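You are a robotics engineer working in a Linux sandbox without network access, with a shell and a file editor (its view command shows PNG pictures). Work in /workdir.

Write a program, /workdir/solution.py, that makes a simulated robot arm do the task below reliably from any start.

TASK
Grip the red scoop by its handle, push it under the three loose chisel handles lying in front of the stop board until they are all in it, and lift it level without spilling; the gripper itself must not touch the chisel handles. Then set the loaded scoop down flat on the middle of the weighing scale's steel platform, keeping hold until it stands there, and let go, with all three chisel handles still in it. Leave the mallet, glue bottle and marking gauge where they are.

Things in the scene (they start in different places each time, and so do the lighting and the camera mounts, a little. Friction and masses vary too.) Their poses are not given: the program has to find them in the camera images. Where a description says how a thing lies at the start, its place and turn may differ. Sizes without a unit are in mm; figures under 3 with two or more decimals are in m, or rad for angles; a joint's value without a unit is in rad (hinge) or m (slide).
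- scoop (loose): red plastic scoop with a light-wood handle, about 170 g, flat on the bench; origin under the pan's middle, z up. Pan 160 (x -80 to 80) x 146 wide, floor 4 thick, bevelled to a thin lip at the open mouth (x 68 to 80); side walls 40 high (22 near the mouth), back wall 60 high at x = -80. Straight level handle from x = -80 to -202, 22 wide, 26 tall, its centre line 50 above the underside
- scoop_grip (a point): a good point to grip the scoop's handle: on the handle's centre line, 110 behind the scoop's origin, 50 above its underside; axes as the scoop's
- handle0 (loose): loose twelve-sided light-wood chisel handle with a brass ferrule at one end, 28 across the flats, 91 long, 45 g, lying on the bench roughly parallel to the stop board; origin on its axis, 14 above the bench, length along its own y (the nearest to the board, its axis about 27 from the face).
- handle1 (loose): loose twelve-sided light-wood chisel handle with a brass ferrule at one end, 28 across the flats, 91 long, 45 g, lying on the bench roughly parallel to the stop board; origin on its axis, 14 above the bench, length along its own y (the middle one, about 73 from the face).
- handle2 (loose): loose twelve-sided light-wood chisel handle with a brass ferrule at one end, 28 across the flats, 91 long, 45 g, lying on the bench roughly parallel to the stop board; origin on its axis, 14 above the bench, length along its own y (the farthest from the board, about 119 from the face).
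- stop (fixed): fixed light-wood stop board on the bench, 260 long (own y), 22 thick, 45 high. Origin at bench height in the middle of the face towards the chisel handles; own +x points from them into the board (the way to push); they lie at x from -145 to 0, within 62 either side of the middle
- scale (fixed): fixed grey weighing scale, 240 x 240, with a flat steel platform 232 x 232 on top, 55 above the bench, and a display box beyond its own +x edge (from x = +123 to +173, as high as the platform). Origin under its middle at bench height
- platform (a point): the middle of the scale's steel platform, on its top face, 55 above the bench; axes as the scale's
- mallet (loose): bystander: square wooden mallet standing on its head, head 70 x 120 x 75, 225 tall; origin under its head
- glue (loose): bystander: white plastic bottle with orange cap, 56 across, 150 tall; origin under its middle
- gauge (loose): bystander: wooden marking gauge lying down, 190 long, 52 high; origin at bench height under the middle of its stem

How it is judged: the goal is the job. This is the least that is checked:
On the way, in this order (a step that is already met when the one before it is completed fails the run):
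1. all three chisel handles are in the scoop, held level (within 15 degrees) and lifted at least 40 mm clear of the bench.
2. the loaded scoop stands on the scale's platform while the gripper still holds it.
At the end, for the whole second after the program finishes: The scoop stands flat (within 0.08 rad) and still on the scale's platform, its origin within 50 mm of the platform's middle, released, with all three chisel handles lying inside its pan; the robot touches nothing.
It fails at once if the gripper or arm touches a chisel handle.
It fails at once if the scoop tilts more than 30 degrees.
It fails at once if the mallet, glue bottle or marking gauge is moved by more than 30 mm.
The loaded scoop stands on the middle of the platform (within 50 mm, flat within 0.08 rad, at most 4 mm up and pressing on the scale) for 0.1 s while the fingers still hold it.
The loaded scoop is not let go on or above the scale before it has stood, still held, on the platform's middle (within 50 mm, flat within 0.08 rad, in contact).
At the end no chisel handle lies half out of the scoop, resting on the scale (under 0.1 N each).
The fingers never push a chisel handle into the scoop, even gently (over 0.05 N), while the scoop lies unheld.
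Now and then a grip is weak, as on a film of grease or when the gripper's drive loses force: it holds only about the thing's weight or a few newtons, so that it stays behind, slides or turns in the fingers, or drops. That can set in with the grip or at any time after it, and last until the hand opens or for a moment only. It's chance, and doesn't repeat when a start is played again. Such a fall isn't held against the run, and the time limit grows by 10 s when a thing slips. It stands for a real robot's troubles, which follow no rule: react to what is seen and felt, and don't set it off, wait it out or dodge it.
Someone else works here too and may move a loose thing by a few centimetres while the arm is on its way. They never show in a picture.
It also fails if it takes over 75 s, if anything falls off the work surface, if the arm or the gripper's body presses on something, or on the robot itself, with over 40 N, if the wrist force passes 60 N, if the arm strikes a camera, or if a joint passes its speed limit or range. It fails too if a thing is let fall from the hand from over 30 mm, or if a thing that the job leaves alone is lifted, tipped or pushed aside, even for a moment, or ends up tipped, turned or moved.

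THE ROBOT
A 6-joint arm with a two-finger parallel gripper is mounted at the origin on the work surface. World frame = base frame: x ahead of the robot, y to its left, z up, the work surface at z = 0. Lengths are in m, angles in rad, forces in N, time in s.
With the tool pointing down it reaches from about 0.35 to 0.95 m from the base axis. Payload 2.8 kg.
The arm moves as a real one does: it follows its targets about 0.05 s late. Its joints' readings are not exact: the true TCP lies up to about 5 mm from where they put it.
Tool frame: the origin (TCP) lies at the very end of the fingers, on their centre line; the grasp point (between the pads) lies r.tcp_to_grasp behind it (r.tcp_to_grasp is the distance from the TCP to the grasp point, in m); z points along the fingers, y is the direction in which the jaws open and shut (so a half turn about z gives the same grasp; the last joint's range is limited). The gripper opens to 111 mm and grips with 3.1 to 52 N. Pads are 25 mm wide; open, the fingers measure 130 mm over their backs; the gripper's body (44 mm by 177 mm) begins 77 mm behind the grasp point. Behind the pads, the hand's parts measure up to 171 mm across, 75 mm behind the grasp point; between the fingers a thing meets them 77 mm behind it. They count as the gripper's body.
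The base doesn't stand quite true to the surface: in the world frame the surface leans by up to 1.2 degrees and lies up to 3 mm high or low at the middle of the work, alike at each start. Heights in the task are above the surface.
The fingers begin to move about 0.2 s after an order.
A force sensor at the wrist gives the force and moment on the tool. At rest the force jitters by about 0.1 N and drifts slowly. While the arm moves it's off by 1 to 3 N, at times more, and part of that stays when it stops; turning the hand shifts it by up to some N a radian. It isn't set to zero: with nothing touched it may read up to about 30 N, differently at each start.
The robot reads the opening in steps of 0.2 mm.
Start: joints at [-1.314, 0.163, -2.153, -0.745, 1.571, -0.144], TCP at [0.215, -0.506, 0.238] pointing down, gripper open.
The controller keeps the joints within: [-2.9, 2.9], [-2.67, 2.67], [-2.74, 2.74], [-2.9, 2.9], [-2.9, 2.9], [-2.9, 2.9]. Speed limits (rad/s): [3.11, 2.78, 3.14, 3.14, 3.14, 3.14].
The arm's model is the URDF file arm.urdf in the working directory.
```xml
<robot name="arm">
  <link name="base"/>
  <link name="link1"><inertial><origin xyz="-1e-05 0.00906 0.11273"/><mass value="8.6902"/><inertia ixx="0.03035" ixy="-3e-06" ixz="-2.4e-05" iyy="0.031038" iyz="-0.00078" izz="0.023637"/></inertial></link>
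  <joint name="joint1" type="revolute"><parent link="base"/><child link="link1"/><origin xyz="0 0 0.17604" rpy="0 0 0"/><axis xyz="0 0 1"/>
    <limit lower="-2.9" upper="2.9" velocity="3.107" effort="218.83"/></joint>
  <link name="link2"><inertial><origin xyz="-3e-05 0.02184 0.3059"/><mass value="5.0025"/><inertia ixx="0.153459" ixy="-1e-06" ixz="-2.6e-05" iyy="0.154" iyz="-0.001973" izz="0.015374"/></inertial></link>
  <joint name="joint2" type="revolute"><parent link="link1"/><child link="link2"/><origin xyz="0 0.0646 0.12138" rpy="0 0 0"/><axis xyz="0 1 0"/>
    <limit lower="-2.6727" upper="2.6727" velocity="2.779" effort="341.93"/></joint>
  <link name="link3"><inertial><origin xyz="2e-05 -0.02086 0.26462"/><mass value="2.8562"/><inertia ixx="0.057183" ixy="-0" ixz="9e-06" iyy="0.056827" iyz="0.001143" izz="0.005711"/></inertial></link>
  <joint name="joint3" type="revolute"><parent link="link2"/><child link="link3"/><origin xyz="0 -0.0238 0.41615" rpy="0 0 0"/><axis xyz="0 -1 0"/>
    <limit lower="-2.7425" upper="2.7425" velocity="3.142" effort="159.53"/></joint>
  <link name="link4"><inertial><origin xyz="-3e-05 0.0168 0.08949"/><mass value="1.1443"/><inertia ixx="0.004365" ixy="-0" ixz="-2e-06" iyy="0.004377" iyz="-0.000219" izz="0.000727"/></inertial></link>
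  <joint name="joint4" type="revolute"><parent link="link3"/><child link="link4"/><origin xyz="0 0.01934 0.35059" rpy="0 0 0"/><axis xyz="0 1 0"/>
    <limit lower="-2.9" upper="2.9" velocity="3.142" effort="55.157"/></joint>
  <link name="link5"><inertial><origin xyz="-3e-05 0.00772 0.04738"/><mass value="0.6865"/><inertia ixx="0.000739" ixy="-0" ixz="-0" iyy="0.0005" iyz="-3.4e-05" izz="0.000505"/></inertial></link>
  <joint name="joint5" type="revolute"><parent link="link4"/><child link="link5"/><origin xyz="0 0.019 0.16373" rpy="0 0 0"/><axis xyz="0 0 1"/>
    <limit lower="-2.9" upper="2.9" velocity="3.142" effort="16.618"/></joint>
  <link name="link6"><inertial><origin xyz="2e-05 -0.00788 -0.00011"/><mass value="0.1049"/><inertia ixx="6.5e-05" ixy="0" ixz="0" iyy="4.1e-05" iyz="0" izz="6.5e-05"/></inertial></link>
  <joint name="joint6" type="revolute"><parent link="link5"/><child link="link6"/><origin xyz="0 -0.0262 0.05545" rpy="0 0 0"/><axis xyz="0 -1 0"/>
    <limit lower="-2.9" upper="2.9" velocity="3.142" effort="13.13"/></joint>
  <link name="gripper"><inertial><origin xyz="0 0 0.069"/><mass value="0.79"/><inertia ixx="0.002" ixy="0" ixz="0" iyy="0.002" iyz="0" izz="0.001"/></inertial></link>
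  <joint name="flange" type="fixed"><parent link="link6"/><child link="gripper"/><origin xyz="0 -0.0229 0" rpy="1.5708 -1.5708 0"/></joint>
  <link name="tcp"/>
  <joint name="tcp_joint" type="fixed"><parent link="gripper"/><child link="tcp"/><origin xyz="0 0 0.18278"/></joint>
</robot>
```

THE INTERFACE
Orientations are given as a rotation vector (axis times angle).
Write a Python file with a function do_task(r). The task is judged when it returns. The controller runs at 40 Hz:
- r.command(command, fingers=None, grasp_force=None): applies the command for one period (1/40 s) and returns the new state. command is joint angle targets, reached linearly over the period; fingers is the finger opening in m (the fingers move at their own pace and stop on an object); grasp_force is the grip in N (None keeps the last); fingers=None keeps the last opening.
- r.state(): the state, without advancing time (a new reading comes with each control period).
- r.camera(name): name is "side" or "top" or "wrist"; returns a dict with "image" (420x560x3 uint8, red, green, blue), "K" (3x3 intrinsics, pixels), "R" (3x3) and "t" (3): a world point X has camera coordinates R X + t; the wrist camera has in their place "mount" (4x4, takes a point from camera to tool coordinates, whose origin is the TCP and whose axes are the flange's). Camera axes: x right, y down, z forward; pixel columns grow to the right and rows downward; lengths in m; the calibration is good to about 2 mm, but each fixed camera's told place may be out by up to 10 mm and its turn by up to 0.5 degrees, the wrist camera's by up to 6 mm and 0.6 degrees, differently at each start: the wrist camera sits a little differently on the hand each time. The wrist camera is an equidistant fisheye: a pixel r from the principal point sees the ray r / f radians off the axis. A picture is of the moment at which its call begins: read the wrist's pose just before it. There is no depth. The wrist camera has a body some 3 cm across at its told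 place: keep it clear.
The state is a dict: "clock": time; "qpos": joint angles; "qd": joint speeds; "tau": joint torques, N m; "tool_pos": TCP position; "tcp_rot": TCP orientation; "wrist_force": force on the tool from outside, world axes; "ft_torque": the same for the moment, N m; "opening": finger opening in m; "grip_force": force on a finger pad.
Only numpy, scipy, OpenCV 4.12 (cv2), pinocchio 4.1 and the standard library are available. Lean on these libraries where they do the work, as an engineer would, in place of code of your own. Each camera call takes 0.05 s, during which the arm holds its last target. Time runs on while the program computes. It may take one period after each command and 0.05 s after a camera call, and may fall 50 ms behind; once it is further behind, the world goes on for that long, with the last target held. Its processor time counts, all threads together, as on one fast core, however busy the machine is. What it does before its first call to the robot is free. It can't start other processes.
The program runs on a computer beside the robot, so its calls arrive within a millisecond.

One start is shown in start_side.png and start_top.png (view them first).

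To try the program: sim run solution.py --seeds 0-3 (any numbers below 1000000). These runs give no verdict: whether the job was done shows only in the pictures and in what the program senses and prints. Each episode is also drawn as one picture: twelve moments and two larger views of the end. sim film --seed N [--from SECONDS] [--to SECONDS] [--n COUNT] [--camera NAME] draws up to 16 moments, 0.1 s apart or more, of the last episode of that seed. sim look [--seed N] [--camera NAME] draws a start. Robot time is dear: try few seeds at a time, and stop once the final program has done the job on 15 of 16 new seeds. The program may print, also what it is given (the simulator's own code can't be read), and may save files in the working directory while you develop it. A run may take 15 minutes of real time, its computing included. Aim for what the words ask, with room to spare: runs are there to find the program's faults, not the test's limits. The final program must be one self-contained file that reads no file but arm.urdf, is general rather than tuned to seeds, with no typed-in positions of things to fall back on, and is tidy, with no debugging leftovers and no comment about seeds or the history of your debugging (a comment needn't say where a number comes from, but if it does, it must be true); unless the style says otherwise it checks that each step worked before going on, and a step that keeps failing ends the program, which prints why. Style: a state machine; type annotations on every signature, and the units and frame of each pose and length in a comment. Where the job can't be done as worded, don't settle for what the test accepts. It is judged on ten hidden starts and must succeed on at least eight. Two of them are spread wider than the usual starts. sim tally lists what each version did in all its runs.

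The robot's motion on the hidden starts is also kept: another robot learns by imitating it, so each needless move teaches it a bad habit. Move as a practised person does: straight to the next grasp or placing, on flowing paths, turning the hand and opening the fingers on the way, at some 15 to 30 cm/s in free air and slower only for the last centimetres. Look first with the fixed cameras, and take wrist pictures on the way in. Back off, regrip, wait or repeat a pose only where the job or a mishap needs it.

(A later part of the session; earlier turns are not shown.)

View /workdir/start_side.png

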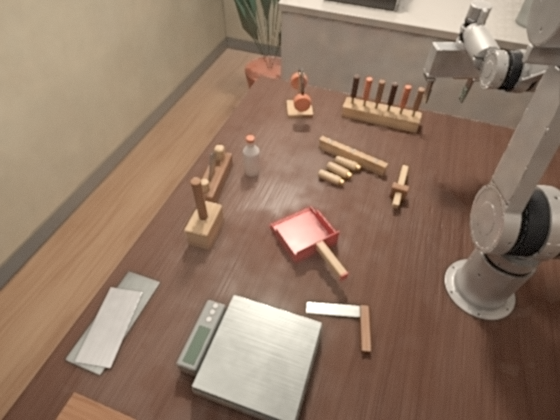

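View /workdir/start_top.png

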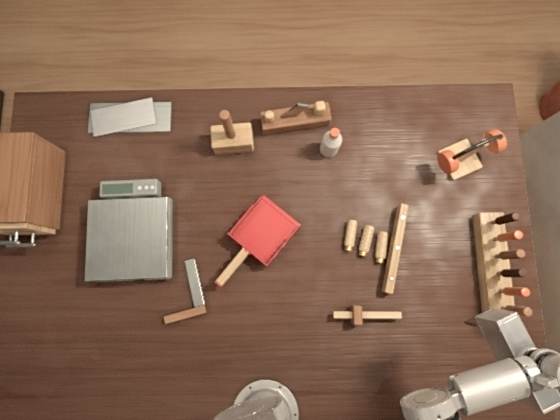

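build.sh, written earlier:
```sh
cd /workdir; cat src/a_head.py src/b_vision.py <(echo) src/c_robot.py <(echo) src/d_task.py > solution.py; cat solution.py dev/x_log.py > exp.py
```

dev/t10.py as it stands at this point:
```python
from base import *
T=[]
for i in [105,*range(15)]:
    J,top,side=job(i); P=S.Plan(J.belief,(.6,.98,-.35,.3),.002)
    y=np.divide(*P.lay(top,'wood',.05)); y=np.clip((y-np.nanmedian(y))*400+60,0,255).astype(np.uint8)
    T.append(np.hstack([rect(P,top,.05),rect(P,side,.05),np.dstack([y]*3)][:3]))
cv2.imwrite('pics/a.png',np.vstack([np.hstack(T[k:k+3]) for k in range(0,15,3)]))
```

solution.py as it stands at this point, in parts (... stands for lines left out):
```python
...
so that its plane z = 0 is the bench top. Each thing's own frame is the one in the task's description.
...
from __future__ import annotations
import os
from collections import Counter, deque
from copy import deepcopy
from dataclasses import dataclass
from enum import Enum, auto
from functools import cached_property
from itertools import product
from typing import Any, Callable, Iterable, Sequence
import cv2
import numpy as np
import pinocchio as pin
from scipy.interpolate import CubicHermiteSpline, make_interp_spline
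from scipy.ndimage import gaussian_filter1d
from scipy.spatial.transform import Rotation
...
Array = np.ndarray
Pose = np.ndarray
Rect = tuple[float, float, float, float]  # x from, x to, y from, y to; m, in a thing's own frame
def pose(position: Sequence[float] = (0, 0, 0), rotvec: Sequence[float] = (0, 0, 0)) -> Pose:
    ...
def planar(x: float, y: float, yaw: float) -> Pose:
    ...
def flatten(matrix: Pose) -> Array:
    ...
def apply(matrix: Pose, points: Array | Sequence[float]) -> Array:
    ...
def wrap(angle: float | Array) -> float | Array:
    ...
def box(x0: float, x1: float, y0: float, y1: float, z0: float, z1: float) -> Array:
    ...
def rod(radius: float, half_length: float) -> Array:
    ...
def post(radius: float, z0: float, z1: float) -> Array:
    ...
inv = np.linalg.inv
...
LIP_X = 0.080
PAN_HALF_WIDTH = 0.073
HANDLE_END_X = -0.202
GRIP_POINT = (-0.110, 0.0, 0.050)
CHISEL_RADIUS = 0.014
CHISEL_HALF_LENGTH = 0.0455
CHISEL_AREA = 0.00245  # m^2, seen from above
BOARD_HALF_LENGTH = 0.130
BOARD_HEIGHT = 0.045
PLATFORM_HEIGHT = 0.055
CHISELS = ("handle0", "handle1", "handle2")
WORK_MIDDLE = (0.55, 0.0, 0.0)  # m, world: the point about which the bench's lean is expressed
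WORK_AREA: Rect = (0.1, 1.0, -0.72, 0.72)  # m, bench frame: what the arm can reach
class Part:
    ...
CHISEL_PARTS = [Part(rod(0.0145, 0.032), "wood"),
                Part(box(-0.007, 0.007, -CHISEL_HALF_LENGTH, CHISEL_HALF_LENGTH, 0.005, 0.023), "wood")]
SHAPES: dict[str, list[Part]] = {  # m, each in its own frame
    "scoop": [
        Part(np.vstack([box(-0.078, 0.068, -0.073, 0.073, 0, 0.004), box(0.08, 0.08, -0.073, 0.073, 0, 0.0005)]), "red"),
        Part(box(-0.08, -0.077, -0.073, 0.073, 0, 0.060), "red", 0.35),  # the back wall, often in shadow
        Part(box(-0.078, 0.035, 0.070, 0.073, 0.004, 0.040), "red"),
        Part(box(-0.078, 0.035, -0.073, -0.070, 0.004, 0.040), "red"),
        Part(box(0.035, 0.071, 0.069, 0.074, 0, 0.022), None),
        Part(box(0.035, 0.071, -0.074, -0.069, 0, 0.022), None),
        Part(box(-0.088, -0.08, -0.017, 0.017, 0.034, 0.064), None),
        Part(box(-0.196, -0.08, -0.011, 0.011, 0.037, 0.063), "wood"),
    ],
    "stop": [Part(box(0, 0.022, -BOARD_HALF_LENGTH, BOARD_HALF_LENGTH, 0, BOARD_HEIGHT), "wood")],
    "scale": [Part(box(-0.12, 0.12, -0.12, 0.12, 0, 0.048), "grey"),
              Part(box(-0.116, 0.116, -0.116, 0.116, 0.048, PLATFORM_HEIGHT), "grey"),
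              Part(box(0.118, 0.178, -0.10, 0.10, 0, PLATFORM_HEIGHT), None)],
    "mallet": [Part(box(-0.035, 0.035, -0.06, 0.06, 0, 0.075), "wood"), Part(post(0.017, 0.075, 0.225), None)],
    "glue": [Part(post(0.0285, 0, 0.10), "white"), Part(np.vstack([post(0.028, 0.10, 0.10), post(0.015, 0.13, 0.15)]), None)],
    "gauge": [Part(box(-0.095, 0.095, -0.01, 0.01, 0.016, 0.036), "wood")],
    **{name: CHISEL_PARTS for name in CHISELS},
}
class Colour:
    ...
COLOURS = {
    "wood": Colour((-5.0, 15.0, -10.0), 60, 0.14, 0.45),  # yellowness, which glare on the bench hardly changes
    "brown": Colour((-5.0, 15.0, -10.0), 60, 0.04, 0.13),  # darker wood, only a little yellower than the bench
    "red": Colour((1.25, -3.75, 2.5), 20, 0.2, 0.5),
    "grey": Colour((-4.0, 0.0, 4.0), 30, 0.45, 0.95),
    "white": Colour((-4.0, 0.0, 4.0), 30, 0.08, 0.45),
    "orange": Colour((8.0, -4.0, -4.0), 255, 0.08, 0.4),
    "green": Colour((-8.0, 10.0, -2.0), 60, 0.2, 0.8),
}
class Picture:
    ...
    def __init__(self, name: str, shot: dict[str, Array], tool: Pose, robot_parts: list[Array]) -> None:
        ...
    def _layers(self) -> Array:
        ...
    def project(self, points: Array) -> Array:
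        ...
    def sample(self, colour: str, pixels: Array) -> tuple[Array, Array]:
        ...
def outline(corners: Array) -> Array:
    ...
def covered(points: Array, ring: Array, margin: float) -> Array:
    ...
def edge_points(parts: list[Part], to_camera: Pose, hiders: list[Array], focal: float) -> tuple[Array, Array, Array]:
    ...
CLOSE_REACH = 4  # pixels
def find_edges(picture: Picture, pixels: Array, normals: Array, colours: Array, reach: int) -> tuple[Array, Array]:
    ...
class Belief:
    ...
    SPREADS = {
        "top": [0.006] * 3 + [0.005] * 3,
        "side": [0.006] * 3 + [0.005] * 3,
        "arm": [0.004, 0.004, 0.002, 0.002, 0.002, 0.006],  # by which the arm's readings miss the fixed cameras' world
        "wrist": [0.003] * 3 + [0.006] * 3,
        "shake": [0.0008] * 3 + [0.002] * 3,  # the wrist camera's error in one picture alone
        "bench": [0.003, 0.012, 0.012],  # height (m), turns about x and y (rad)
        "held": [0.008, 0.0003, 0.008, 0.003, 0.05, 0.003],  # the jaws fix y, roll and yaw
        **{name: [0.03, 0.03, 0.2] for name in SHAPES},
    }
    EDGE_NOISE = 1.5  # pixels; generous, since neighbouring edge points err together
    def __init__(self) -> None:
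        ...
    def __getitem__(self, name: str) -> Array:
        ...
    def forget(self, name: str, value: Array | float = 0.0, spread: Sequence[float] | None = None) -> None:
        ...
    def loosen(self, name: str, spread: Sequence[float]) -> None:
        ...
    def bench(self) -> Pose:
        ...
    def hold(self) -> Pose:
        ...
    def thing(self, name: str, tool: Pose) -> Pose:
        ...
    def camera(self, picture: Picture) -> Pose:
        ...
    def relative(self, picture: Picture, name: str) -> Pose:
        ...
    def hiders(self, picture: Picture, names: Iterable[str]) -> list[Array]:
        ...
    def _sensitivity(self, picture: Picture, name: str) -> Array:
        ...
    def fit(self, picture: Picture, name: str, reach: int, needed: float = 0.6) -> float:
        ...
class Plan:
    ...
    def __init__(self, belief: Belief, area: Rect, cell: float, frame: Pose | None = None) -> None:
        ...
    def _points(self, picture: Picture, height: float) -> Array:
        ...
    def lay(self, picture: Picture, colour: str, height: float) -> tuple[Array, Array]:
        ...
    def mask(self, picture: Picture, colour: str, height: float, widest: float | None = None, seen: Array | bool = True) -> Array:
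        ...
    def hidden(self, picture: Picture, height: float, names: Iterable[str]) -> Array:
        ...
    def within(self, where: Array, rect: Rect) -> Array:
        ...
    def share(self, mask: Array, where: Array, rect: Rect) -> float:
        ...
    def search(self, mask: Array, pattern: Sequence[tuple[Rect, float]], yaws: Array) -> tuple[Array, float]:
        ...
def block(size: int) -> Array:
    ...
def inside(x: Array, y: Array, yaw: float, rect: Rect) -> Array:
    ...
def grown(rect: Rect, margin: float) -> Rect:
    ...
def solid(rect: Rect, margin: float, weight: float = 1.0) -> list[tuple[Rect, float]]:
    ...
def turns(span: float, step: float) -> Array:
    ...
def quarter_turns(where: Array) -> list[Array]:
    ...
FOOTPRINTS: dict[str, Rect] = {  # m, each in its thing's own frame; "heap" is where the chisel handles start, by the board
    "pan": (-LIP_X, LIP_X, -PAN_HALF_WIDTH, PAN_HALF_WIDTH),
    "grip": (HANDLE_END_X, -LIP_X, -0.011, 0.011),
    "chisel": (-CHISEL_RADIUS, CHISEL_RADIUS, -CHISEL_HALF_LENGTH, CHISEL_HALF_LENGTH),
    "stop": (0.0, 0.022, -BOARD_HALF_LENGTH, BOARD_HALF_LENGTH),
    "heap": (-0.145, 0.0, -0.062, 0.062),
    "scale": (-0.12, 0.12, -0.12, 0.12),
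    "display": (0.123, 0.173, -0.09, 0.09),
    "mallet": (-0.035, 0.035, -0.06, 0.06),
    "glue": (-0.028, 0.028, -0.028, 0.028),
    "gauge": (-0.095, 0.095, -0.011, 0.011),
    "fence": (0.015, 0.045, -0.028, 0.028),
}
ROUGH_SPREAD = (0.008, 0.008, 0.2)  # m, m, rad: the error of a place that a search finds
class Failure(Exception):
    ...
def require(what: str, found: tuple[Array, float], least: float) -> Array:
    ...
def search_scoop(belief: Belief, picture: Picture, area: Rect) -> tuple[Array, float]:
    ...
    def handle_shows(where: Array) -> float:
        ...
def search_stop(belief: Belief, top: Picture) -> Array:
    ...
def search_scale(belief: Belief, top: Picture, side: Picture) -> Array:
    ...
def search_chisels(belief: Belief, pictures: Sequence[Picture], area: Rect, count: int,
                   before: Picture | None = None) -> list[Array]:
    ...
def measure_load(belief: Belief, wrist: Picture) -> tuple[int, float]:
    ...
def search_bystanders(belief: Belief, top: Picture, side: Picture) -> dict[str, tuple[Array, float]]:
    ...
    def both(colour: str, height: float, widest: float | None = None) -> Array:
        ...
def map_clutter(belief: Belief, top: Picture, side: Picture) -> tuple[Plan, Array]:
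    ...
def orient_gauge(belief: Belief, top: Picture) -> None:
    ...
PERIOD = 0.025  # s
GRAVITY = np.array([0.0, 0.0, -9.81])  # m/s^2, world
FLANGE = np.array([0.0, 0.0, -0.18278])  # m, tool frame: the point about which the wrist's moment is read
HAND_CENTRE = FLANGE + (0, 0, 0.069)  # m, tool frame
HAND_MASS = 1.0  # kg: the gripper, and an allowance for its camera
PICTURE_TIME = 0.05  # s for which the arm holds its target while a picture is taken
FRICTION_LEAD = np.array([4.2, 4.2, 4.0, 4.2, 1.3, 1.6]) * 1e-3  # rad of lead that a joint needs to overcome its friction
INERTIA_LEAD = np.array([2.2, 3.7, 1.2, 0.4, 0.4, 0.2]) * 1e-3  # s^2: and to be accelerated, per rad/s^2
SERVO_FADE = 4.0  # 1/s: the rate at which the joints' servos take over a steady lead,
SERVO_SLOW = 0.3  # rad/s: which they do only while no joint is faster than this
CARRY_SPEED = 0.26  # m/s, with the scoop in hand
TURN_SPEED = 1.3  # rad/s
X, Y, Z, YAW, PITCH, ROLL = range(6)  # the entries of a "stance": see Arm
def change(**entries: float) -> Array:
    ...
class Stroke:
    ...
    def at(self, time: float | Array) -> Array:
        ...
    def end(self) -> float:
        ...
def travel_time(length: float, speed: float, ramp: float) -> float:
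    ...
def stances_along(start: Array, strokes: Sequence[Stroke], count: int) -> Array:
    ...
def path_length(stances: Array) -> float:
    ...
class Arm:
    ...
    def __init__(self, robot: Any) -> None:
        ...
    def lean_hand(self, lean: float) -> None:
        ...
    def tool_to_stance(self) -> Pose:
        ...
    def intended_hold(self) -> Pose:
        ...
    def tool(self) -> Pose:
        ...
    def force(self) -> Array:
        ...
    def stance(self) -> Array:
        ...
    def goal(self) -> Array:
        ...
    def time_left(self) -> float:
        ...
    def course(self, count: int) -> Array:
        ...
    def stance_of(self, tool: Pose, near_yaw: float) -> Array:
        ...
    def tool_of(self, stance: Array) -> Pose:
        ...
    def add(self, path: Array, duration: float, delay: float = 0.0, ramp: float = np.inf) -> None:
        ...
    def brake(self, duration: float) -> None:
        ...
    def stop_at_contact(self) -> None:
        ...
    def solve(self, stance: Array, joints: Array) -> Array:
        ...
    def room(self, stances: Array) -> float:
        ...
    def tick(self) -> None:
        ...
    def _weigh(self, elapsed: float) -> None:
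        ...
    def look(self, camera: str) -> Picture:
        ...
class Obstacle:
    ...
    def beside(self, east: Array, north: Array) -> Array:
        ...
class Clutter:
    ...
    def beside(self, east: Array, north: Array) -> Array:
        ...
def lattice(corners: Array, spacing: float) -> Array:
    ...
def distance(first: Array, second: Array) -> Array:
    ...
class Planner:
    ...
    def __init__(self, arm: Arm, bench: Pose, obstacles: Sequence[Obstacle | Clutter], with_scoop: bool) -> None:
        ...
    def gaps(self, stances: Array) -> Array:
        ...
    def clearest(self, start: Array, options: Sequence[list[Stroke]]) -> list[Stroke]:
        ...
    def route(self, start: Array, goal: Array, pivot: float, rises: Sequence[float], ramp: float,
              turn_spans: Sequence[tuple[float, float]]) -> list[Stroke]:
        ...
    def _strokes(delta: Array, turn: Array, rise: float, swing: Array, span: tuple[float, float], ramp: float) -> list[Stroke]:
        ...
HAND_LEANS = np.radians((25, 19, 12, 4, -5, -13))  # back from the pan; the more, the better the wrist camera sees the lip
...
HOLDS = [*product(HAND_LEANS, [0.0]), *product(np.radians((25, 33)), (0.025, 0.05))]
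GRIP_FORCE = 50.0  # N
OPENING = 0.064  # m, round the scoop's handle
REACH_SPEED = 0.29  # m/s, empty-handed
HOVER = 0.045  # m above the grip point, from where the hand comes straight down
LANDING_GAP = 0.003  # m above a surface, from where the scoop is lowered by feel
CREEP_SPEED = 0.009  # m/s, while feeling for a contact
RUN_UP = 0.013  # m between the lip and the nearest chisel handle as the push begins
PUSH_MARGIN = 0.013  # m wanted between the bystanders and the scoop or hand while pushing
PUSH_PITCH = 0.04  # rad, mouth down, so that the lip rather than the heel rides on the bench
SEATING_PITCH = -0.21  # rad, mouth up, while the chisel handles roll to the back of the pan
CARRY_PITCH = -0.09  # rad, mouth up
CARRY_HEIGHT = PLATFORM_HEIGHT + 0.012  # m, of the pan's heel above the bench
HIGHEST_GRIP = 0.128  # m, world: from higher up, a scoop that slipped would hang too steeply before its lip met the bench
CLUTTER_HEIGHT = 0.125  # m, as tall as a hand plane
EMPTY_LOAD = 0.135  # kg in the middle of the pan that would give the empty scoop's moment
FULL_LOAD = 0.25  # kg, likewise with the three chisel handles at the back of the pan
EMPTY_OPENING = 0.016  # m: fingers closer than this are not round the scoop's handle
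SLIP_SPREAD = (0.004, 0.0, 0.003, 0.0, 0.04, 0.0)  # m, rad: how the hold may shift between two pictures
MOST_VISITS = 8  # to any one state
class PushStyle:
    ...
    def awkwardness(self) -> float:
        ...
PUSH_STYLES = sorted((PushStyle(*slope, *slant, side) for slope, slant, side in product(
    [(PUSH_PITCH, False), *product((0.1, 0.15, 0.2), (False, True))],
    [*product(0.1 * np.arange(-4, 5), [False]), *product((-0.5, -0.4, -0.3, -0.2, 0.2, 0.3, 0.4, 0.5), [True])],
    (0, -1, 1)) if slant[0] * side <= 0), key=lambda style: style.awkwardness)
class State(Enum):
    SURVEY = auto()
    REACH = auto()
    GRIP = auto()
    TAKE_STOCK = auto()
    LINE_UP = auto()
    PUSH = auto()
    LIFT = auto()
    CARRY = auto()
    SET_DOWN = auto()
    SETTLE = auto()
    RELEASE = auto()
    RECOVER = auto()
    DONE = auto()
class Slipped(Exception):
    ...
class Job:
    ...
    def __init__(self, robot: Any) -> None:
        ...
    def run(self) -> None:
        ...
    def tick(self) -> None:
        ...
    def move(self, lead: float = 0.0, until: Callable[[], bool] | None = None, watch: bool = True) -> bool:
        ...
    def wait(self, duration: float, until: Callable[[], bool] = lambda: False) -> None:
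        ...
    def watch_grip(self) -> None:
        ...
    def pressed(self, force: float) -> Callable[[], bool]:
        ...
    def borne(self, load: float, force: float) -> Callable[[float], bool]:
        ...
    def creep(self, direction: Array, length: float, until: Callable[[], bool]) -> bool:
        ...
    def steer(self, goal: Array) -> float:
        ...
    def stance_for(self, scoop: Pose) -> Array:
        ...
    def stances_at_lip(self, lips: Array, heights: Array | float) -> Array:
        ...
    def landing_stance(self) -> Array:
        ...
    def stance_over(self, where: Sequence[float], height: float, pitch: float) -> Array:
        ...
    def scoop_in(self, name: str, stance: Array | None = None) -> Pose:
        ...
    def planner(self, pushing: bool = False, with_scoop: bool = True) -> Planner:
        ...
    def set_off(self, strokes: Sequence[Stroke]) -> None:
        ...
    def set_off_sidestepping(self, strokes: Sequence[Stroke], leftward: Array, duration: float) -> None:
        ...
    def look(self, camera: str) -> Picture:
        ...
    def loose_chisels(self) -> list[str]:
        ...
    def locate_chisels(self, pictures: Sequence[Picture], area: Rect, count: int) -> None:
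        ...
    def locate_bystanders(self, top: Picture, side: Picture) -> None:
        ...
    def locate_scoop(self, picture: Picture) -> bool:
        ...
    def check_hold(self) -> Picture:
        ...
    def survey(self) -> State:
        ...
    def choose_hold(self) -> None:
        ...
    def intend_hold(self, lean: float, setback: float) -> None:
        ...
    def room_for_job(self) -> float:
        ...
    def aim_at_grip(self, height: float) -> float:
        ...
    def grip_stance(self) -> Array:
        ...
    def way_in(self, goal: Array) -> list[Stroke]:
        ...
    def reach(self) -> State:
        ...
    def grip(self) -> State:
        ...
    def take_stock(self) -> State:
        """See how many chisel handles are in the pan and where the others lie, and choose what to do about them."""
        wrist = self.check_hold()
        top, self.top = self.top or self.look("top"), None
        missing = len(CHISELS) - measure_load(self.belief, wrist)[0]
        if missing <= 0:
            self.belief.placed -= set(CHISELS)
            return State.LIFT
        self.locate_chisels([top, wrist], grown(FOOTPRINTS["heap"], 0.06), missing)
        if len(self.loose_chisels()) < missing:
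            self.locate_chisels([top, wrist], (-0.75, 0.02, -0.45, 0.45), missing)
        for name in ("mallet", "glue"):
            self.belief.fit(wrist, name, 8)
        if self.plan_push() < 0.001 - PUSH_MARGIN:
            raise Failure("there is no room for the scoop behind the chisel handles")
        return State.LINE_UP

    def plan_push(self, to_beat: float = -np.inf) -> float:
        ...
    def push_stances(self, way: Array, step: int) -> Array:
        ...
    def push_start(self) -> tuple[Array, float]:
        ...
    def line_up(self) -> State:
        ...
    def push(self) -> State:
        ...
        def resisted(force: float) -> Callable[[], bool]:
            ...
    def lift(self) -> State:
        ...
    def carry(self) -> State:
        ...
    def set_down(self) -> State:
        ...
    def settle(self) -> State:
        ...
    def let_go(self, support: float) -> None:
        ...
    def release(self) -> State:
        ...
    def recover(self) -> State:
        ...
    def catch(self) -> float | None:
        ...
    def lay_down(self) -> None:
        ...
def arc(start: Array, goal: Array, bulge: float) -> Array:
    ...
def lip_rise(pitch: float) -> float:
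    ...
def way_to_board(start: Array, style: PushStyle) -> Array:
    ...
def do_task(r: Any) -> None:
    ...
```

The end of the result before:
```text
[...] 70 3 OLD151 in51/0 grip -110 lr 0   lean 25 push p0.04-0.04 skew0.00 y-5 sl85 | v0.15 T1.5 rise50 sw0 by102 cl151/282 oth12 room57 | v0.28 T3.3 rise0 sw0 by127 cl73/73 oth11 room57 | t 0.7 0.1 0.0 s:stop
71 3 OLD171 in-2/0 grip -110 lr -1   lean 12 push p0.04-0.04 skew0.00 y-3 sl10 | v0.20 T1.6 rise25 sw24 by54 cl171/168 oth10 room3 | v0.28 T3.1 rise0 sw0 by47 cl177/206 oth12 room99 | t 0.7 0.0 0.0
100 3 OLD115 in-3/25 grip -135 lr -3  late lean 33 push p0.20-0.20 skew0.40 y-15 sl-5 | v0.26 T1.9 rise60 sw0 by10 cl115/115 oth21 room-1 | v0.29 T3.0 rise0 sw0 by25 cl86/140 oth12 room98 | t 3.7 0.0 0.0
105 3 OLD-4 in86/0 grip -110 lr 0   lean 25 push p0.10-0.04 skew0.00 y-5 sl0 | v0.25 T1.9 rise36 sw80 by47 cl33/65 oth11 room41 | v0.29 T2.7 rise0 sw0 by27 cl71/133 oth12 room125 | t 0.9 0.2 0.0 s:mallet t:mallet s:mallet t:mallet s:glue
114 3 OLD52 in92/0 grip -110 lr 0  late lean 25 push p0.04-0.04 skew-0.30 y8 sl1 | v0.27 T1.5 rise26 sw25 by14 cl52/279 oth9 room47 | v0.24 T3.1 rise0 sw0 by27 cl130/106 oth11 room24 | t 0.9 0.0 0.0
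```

```bash
cd /workdir && python - <<'E'
import cv2,numpy as np
T=[]
for s in (41,55,100,114):
    im=cv2.imread(f'pics/film_142_{s}.png'); a=im[:225,:300]; b=im[450:675,900:]
    o=np.dstack([cv2.cvtColor(b,6),cv2.cvtColor(b,6),cv2.cvtColor(a,6)])[30:200,50:240]
    o=cv2.resize(o,None,fx=2.5,fy=2.5,interpolation=cv2.INTER_CUBIC); cv2.putText(o,str(s),(5,25),0,.8,(0,255,0),2); T.append(o)
cv2.imwrite('pics/a.png',np.hstack(T))
E
sim run exp.py --seeds 105,25; sim tally | tail -1
```

View /workdir/pics/a.png

```text
seed 105: ran (17.75 s, 0.82 s of it while the program computed)
  peaks (forces smoothed over 0.04 s; joint_speed as a share of its limit): {'wrist_N': 6.46, 'joint_speed': 0.62}; upsets: ['scoop was moved 29 mm at 2.9 s']
  printed:
    survey@0.0 reach@0.0 grip@4.3 take_stock@4.9 [n=0 front=-0.080 held=[ -1.4  -1.7 -13. ]] line_up@4.9 <lip [-150.    -5.7    0.5]> push@7.2 <lip [ 7.  -5.5 -0.8]> lift@10.2 [n=3 front=0.008 held=[-0.8  0.2  6.5]] carry@11.8 set_down@14.1 <on [ 0.4 -0.2 54.3]> settle@15.3 [n=3 front=0.008 held=[-1.   0.2  3.1]] release@15.3 [n=3 front=0.006 held=[-1.1  0.2  3. ]] DONE
    /workdir/data/e_1799225490818133653.pkl bench [ 0.0027 -0.005  -0.0053]
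    min bystander gap 20 in line_up; lean 25; way [[-0.15, -0.0, 0.0, 0.1], [-0.0, -0.0, 0.0, 0.04]]
seed 25: ran (16.43 s, 0.56 s of it while the program computed)
  peaks (forces smoothed over 0.04 s; joint_speed as a share of its limit): {'wrist_N': 7.04, 'joint_speed': 0.65}
  printed:
    survey@0.0 reach@0.0 (no fit wrist/scoop) grip@4.1 take_stock@4.7 [n=0 front=-0.080 held=[-0.3  0.1 -0.9]] line_up@4.7 <lip [-150.5   -1.     0.5]> push@6.6 <lip [-3.8 -0.7 -0.9]> lift@8.6 [n=3 front=0.010 held=[-3.4  0.1 11. ]] carry@10.1 (no fit wrist/scale) set_down@13.1 <on [ 0.6 -0.3 57.7]> settle@14.0 [n=3 front=0.014 held=[-3.  -0.7 10. ]] release@14.0 [n=3 front=0.010 held=[-2.9 -0.8 12.3]] DONE
    /workdir/data/e_1799225480877798052.pkl bench [ 0.001  -0.0081 -0.0028]
    min bystander gap 29 in line_up; lean 25; way [[-0.15, -0.0, 0.0, 0.04], [-0.0, -0.0, 0.0, 0.04]]
seed 25 drawn, picture: /workdir/pics/film_161_25.png
seed 105 drawn, picture: /workdir/pics/film_161_105.png
2 run
The program as it stands hasn't run.
```

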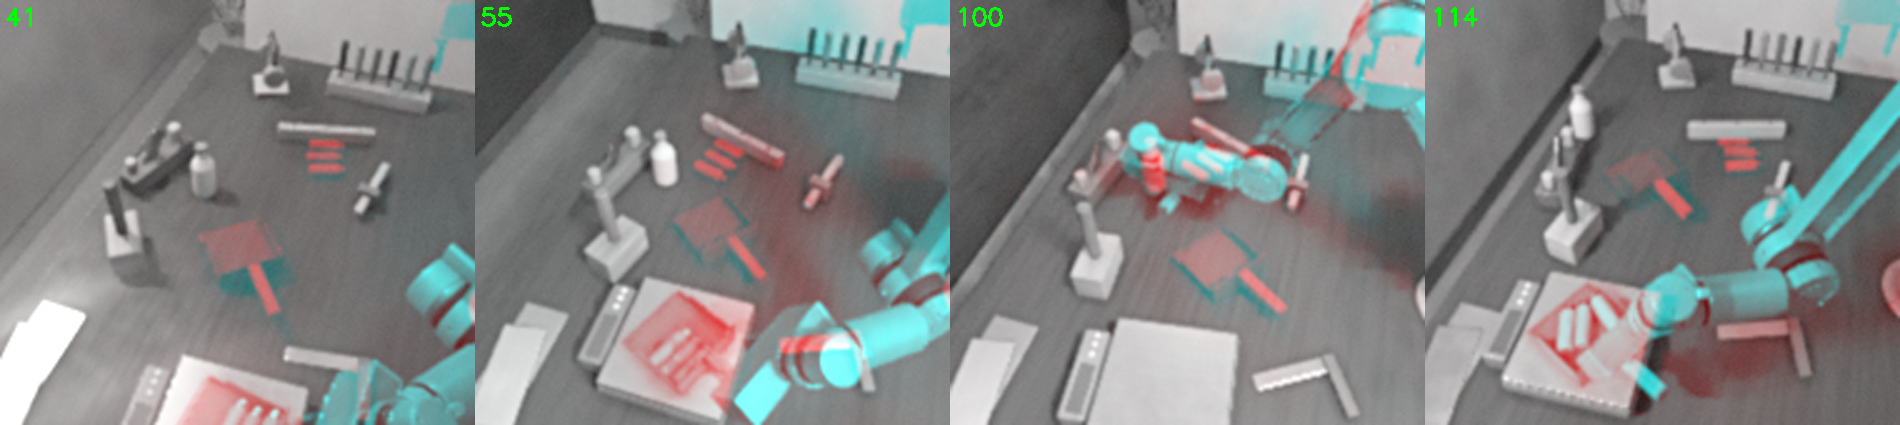

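```bash
cd /workdir && sim tally | tail -2 | head -1; sed -i 's/self.plan_push() < 0.001 - PUSH_MARGIN/self.plan_push() < 0.004 - PUSH_MARGIN/' src/d_task.py && bash dev/build.sh && md5sum solution.py && for a in 300-303 304-307; do sim run solution.py --seeds $a | grep -v "drawn\|printed"; sim tally | tail -1; done
```

```text
version 33, exp.py: 2 runs, on seeds 25,105; peak wrist force 7 N, highest fall 0 mm, largest shift of a thing to be left alone 0 mm
42be666684a1b08221c9436cd1c7e1de  solution.py
seed 300: ran (16.68 s, 0.56 s of it while the program computed)
  peaks (forces smoothed over 0.04 s; joint_speed as a share of its limit): {'wrist_N': 10.11, 'joint_speed': 0.46}; upsets: ['scoop was moved 15 mm at 2.3 s']
    Done: the scoop stands on the scale with all three chisel handles in it
seed 301: ran (16.22 s, 0.72 s of it while the program computed)
  peaks (forces smoothed over 0.04 s; joint_speed as a share of its limit): {'wrist_N': 8.52, 'joint_speed': 0.33}; upsets: ['scoop was moved 23 mm at 2.6 s']
    Done: the scoop stands on the scale with all three chisel handles in it
seed 302: ran (19.52 s, 0.59 s of it while the program computed)
  peaks (forces smoothed over 0.04 s; joint_speed as a share of its limit): {'wrist_N': 7.48, 'joint_speed': 0.34}; upsets: ['scoop was moved 35 mm at 2.8 s']
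    5.0 s: the scoop slipped in LINE_UP: the fingers lost their grip
    Done: the scoop stands on the scale with all three chisel handles in it
seed 303: ran (18.42 s, 0.6 s of it while the program computed)
  peaks (forces smoothed over 0.04 s; joint_speed as a share of its limit): {'wrist_N': 8.57, 'joint_speed': 0.31}
    Done: the scoop stands on the scale with all three chisel handles in it
4 run
version 34, solution.py as it stands: 4 runs, on seeds 300-303; peak wrist force 10 N, highest fall 0 mm, largest shift of a thing to be left alone 0 mm
seed 304: ran (18.91 s, 0.53 s of it while the program computed)
  peaks (forces smoothed over 0.04 s; joint_speed as a share of its limit): {'wrist_N': 19.63, 'joint_speed': 0.53}
    4.1 s: the scoop slipped in TAKE_STOCK: it is not where it was held
    Done: the scoop stands on the scale with all three chisel handles in it
seed 305: ran (16.32 s, 0.6 s of it while the program computed)
  peaks (forces smoothed over 0.04 s; joint_speed as a share of its limit): {'wrist_N': 6.67, 'joint_speed': 0.56}; upsets: ['scoop was moved 32 mm at 2.7 s']
    Done: the scoop stands on the scale with all three chisel handles in it
seed 306: ran (17.02 s, 0.59 s of it while the program computed)
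  peaks (forces smoothed over 0.04 s; joint_speed as a share of its limit): {'wrist_N': 7.65, 'joint_speed': 0.31}; upsets: ['scoop was moved 31 mm at 2.7 s']
    Done: the scoop stands on the scale with all three chisel handles in it
seed 307: ran (16.17 s, 0.65 s of it while the program computed)
  peaks (forces smoothed over 0.04 s; joint_speed as a share of its limit): {'wrist_N': 6.82, 'joint_speed': 0.74}
    Done: the scoop stands on the scale with all three chisel handles in it
4 run
version 34, solution.py as it stands: 8 runs, on seeds 300-307; peak wrist force 20 N, highest fall 0 mm, largest shift of a thing to be left alone 0 mm
```

```bash
cd /workdir && for a in 308-311 312-315; do sim run solution.py --seeds $a | grep -v "drawn\|printed"; sim tally | tail -1; done; python - <<'E'
import cv2,glob,numpy as np
T=[]
for s in range(300,316):
    f=sorted(glob.glob(f'pics/film_*_{s}.png'),key=lambda f:int(f.split('_')[1]))[-1]
    im=cv2.imread(f)[675:]; im=cv2.resize(im,None,fx=.55,fy=.55,interpolation=cv2.INTER_AREA); cv2.putText(im,str(s),(5,40),0,.8,(0,255,0),2); T.append(im)
T+=[T[0]*0]*2
cv2.imwrite('pics/a.png',np.vstack([np.hstack(T[k:k+3]) for k in range(0,18,3)]))
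E
```

View /workdir/pics/a.png

```text
seed 308: ran (16.62 s, 0.57 s of it while the program computed)
  peaks (forces smoothed over 0.04 s; joint_speed as a share of its limit): {'wrist_N': 8.09, 'joint_speed': 0.58}; upsets: ['scoop was moved 21 mm at 2.3 s']
    Done: the scoop stands on the scale with all three chisel handles in it
seed 309: ran (18.67 s, 0.62 s of it while the program computed)
  peaks (forces smoothed over 0.04 s; joint_speed as a share of its limit): {'wrist_N': 8.35, 'joint_speed': 0.55}
    4.5 s: the scoop slipped in TAKE_STOCK: it is not where it was held
    Done: the scoop stands on the scale with all three chisel handles in it
seed 310: ran (16.56 s, 0.48 s of it while the program computed)
  peaks (forces smoothed over 0.04 s; joint_speed as a share of its limit): {'wrist_N': 6.84, 'joint_speed': 0.56}
    Done: the scoop stands on the scale with all three chisel handles in it
seed 311: ran (16.01 s, 0.58 s of it while the program computed)
  peaks (forces smoothed over 0.04 s; joint_speed as a share of its limit): {'wrist_N': 7.17, 'joint_speed': 0.45}
    Done: the scoop stands on the scale with all three chisel handles in it
4 run
version 34, solution.py as it stands: 12 runs, on seeds 300-311; peak wrist force 20 N, highest fall 0 mm, largest shift of a thing to be left alone 0 mm
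seed 312: ran (15.87 s, 0.55 s of it while the program computed)
  peaks (forces smoothed over 0.04 s; joint_speed as a share of its limit): {'wrist_N': 6.03, 'joint_speed': 0.55}; upsets: ['scoop was moved 31 mm at 3.1 s']
    Done: the scoop stands on the scale with all three chisel handles in it
seed 313: ran (21.67 s, 0.92 s of it while the program computed)
  peaks (forces smoothed over 0.04 s; joint_speed as a share of its limit): {'wrist_N': 7.67, 'joint_speed': 0.51}; upsets: ['scoop was moved 16 mm at 2.4 s']
    6.1 s: the scoop slipped in LINE_UP: its weight came off the hand
    8.3 s: the scoop slipped in LINE_UP: the fingers lost their grip
    Done: the scoop stands on the scale with all three chisel handles in it
seed 314: ran (17.94 s, 0.49 s of it while the program computed)
  peaks (forces smoothed over 0.04 s; joint_speed as a share of its limit): {'wrist_N': 16.06, 'joint_speed': 0.35}; upsets: ['scoop was moved 18 mm at 2.4 s']
    Done: the scoop stands on the scale with all three chisel handles in it
seed 315: ran (16.77 s, 0.47 s of it while the program computed)
  peaks (forces smoothed over 0.04 s; joint_speed as a share of its limit): {'wrist_N': 6.43, 'joint_speed': 0.62}
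    Done: the scoop stands on the scale with all three chisel handles in it
4 run
version 34, solution.py as it stands: 16 runs, on seeds 300-315; peak wrist force 20 N, highest fall 0 mm, largest shift of a thing to be left alone 0 mm
```

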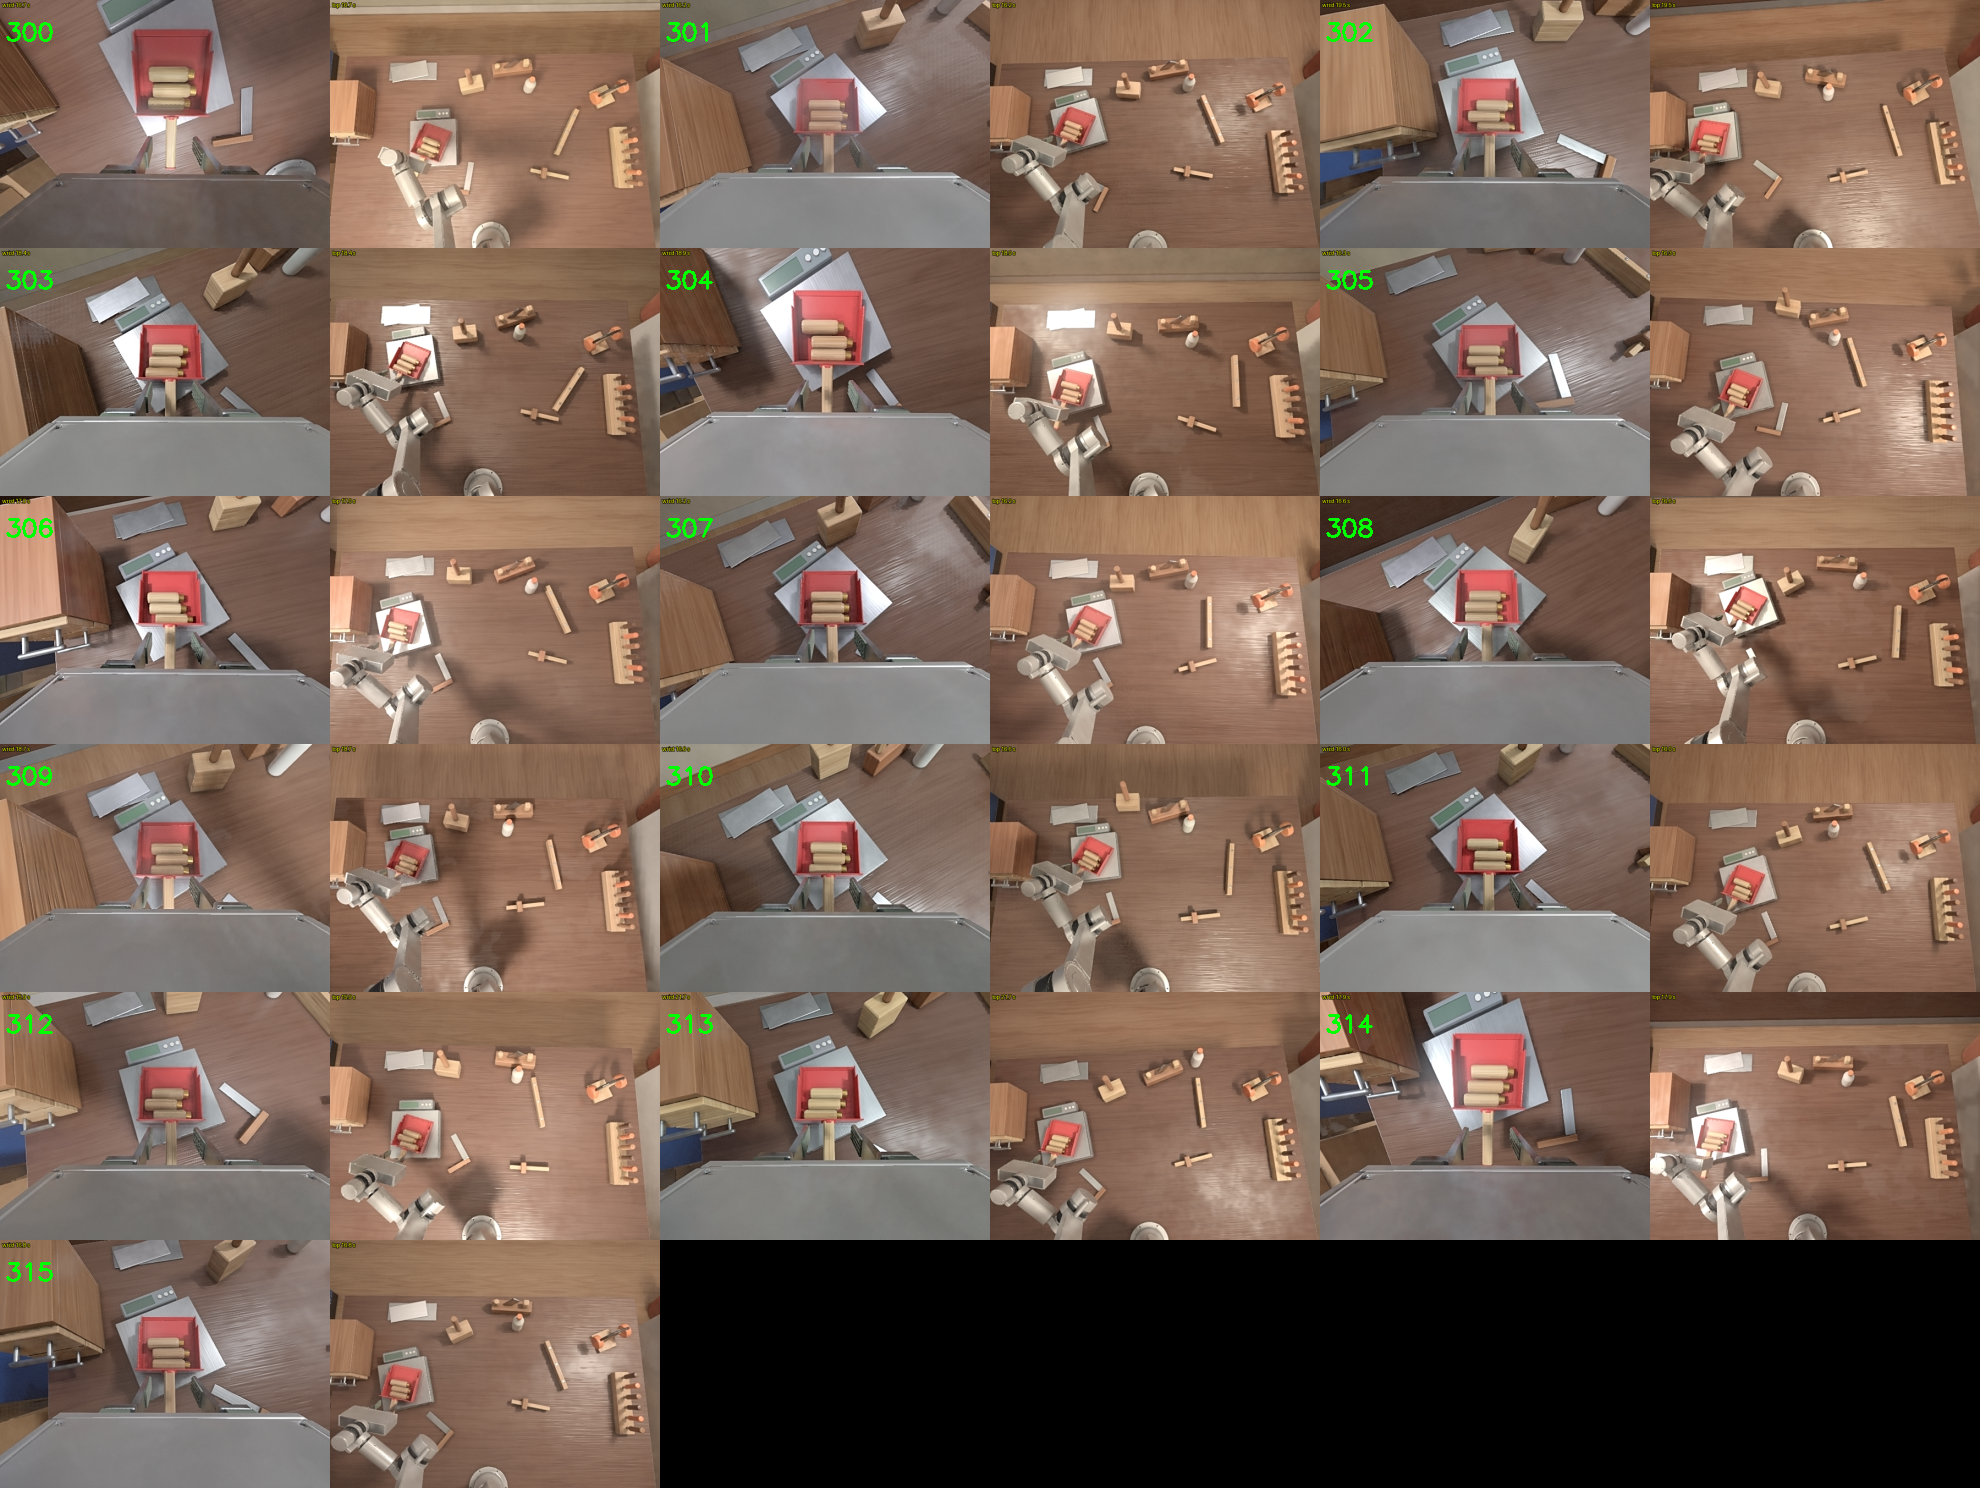

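```bash
cd /workdir && sim film --seed 304 --from 3.2 --to 6.0 --n 8 --camera wrist; sim film --seed 309 --from 3.6 --to 6.4 --n 8 --camera wrist; python - <<'E'
import cv2,glob,numpy as np
cv2.imwrite('pics/b.png',np.vstack([cv2.imread(sorted(glob.glob(f'pics/part_*_{s}.png'))[-1]) for s in (304,309)]))
E
```

View /workdir/pics/b.png

```text
picture: /workdir/pics/part_13_304.png
picture: /workdir/pics/part_14_309.png
```

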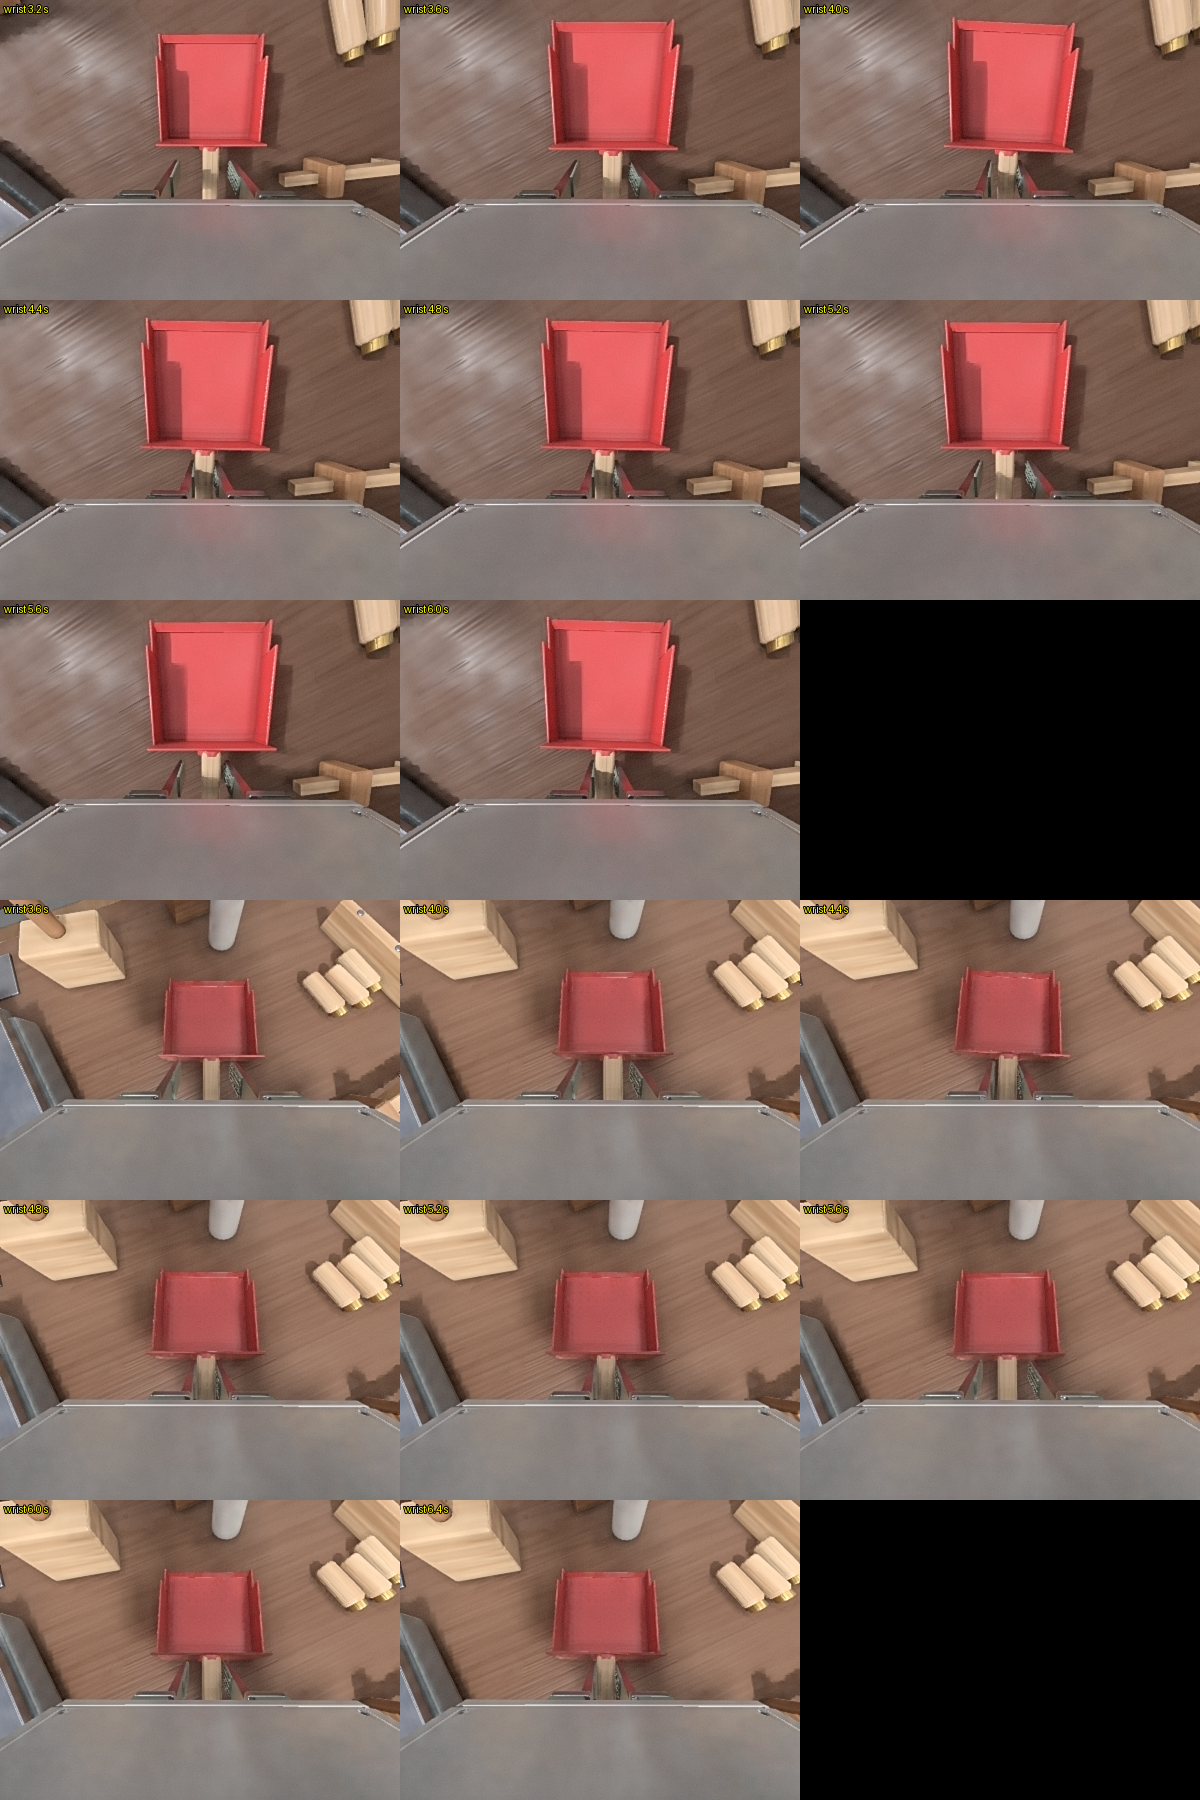

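```bash
cd /workdir && rm -rf exp.py __pycache__; md5sum solution.py; sim tally | tail -1; grep -n -i -E "seed|debug|pickle|open\(|TODO" solution.py; python - <<'E'
import ast
for n in ast.walk(ast.parse(open('solution.py').read())):
    if isinstance(n,ast.FunctionDef) and (n.returns is None or any(a.annotation is None and a.arg!='self' for a in n.args.args)): print('unannotated',n.name)
E
```

```text
42be666684a1b08221c9436cd1c7e1de  solution.py
version 34, solution.py as it stands: 16 runs, on seeds 300-315; peak wrist force 20 N, highest fall 0 mm, largest shift of a thing to be left alone 0 mm
```

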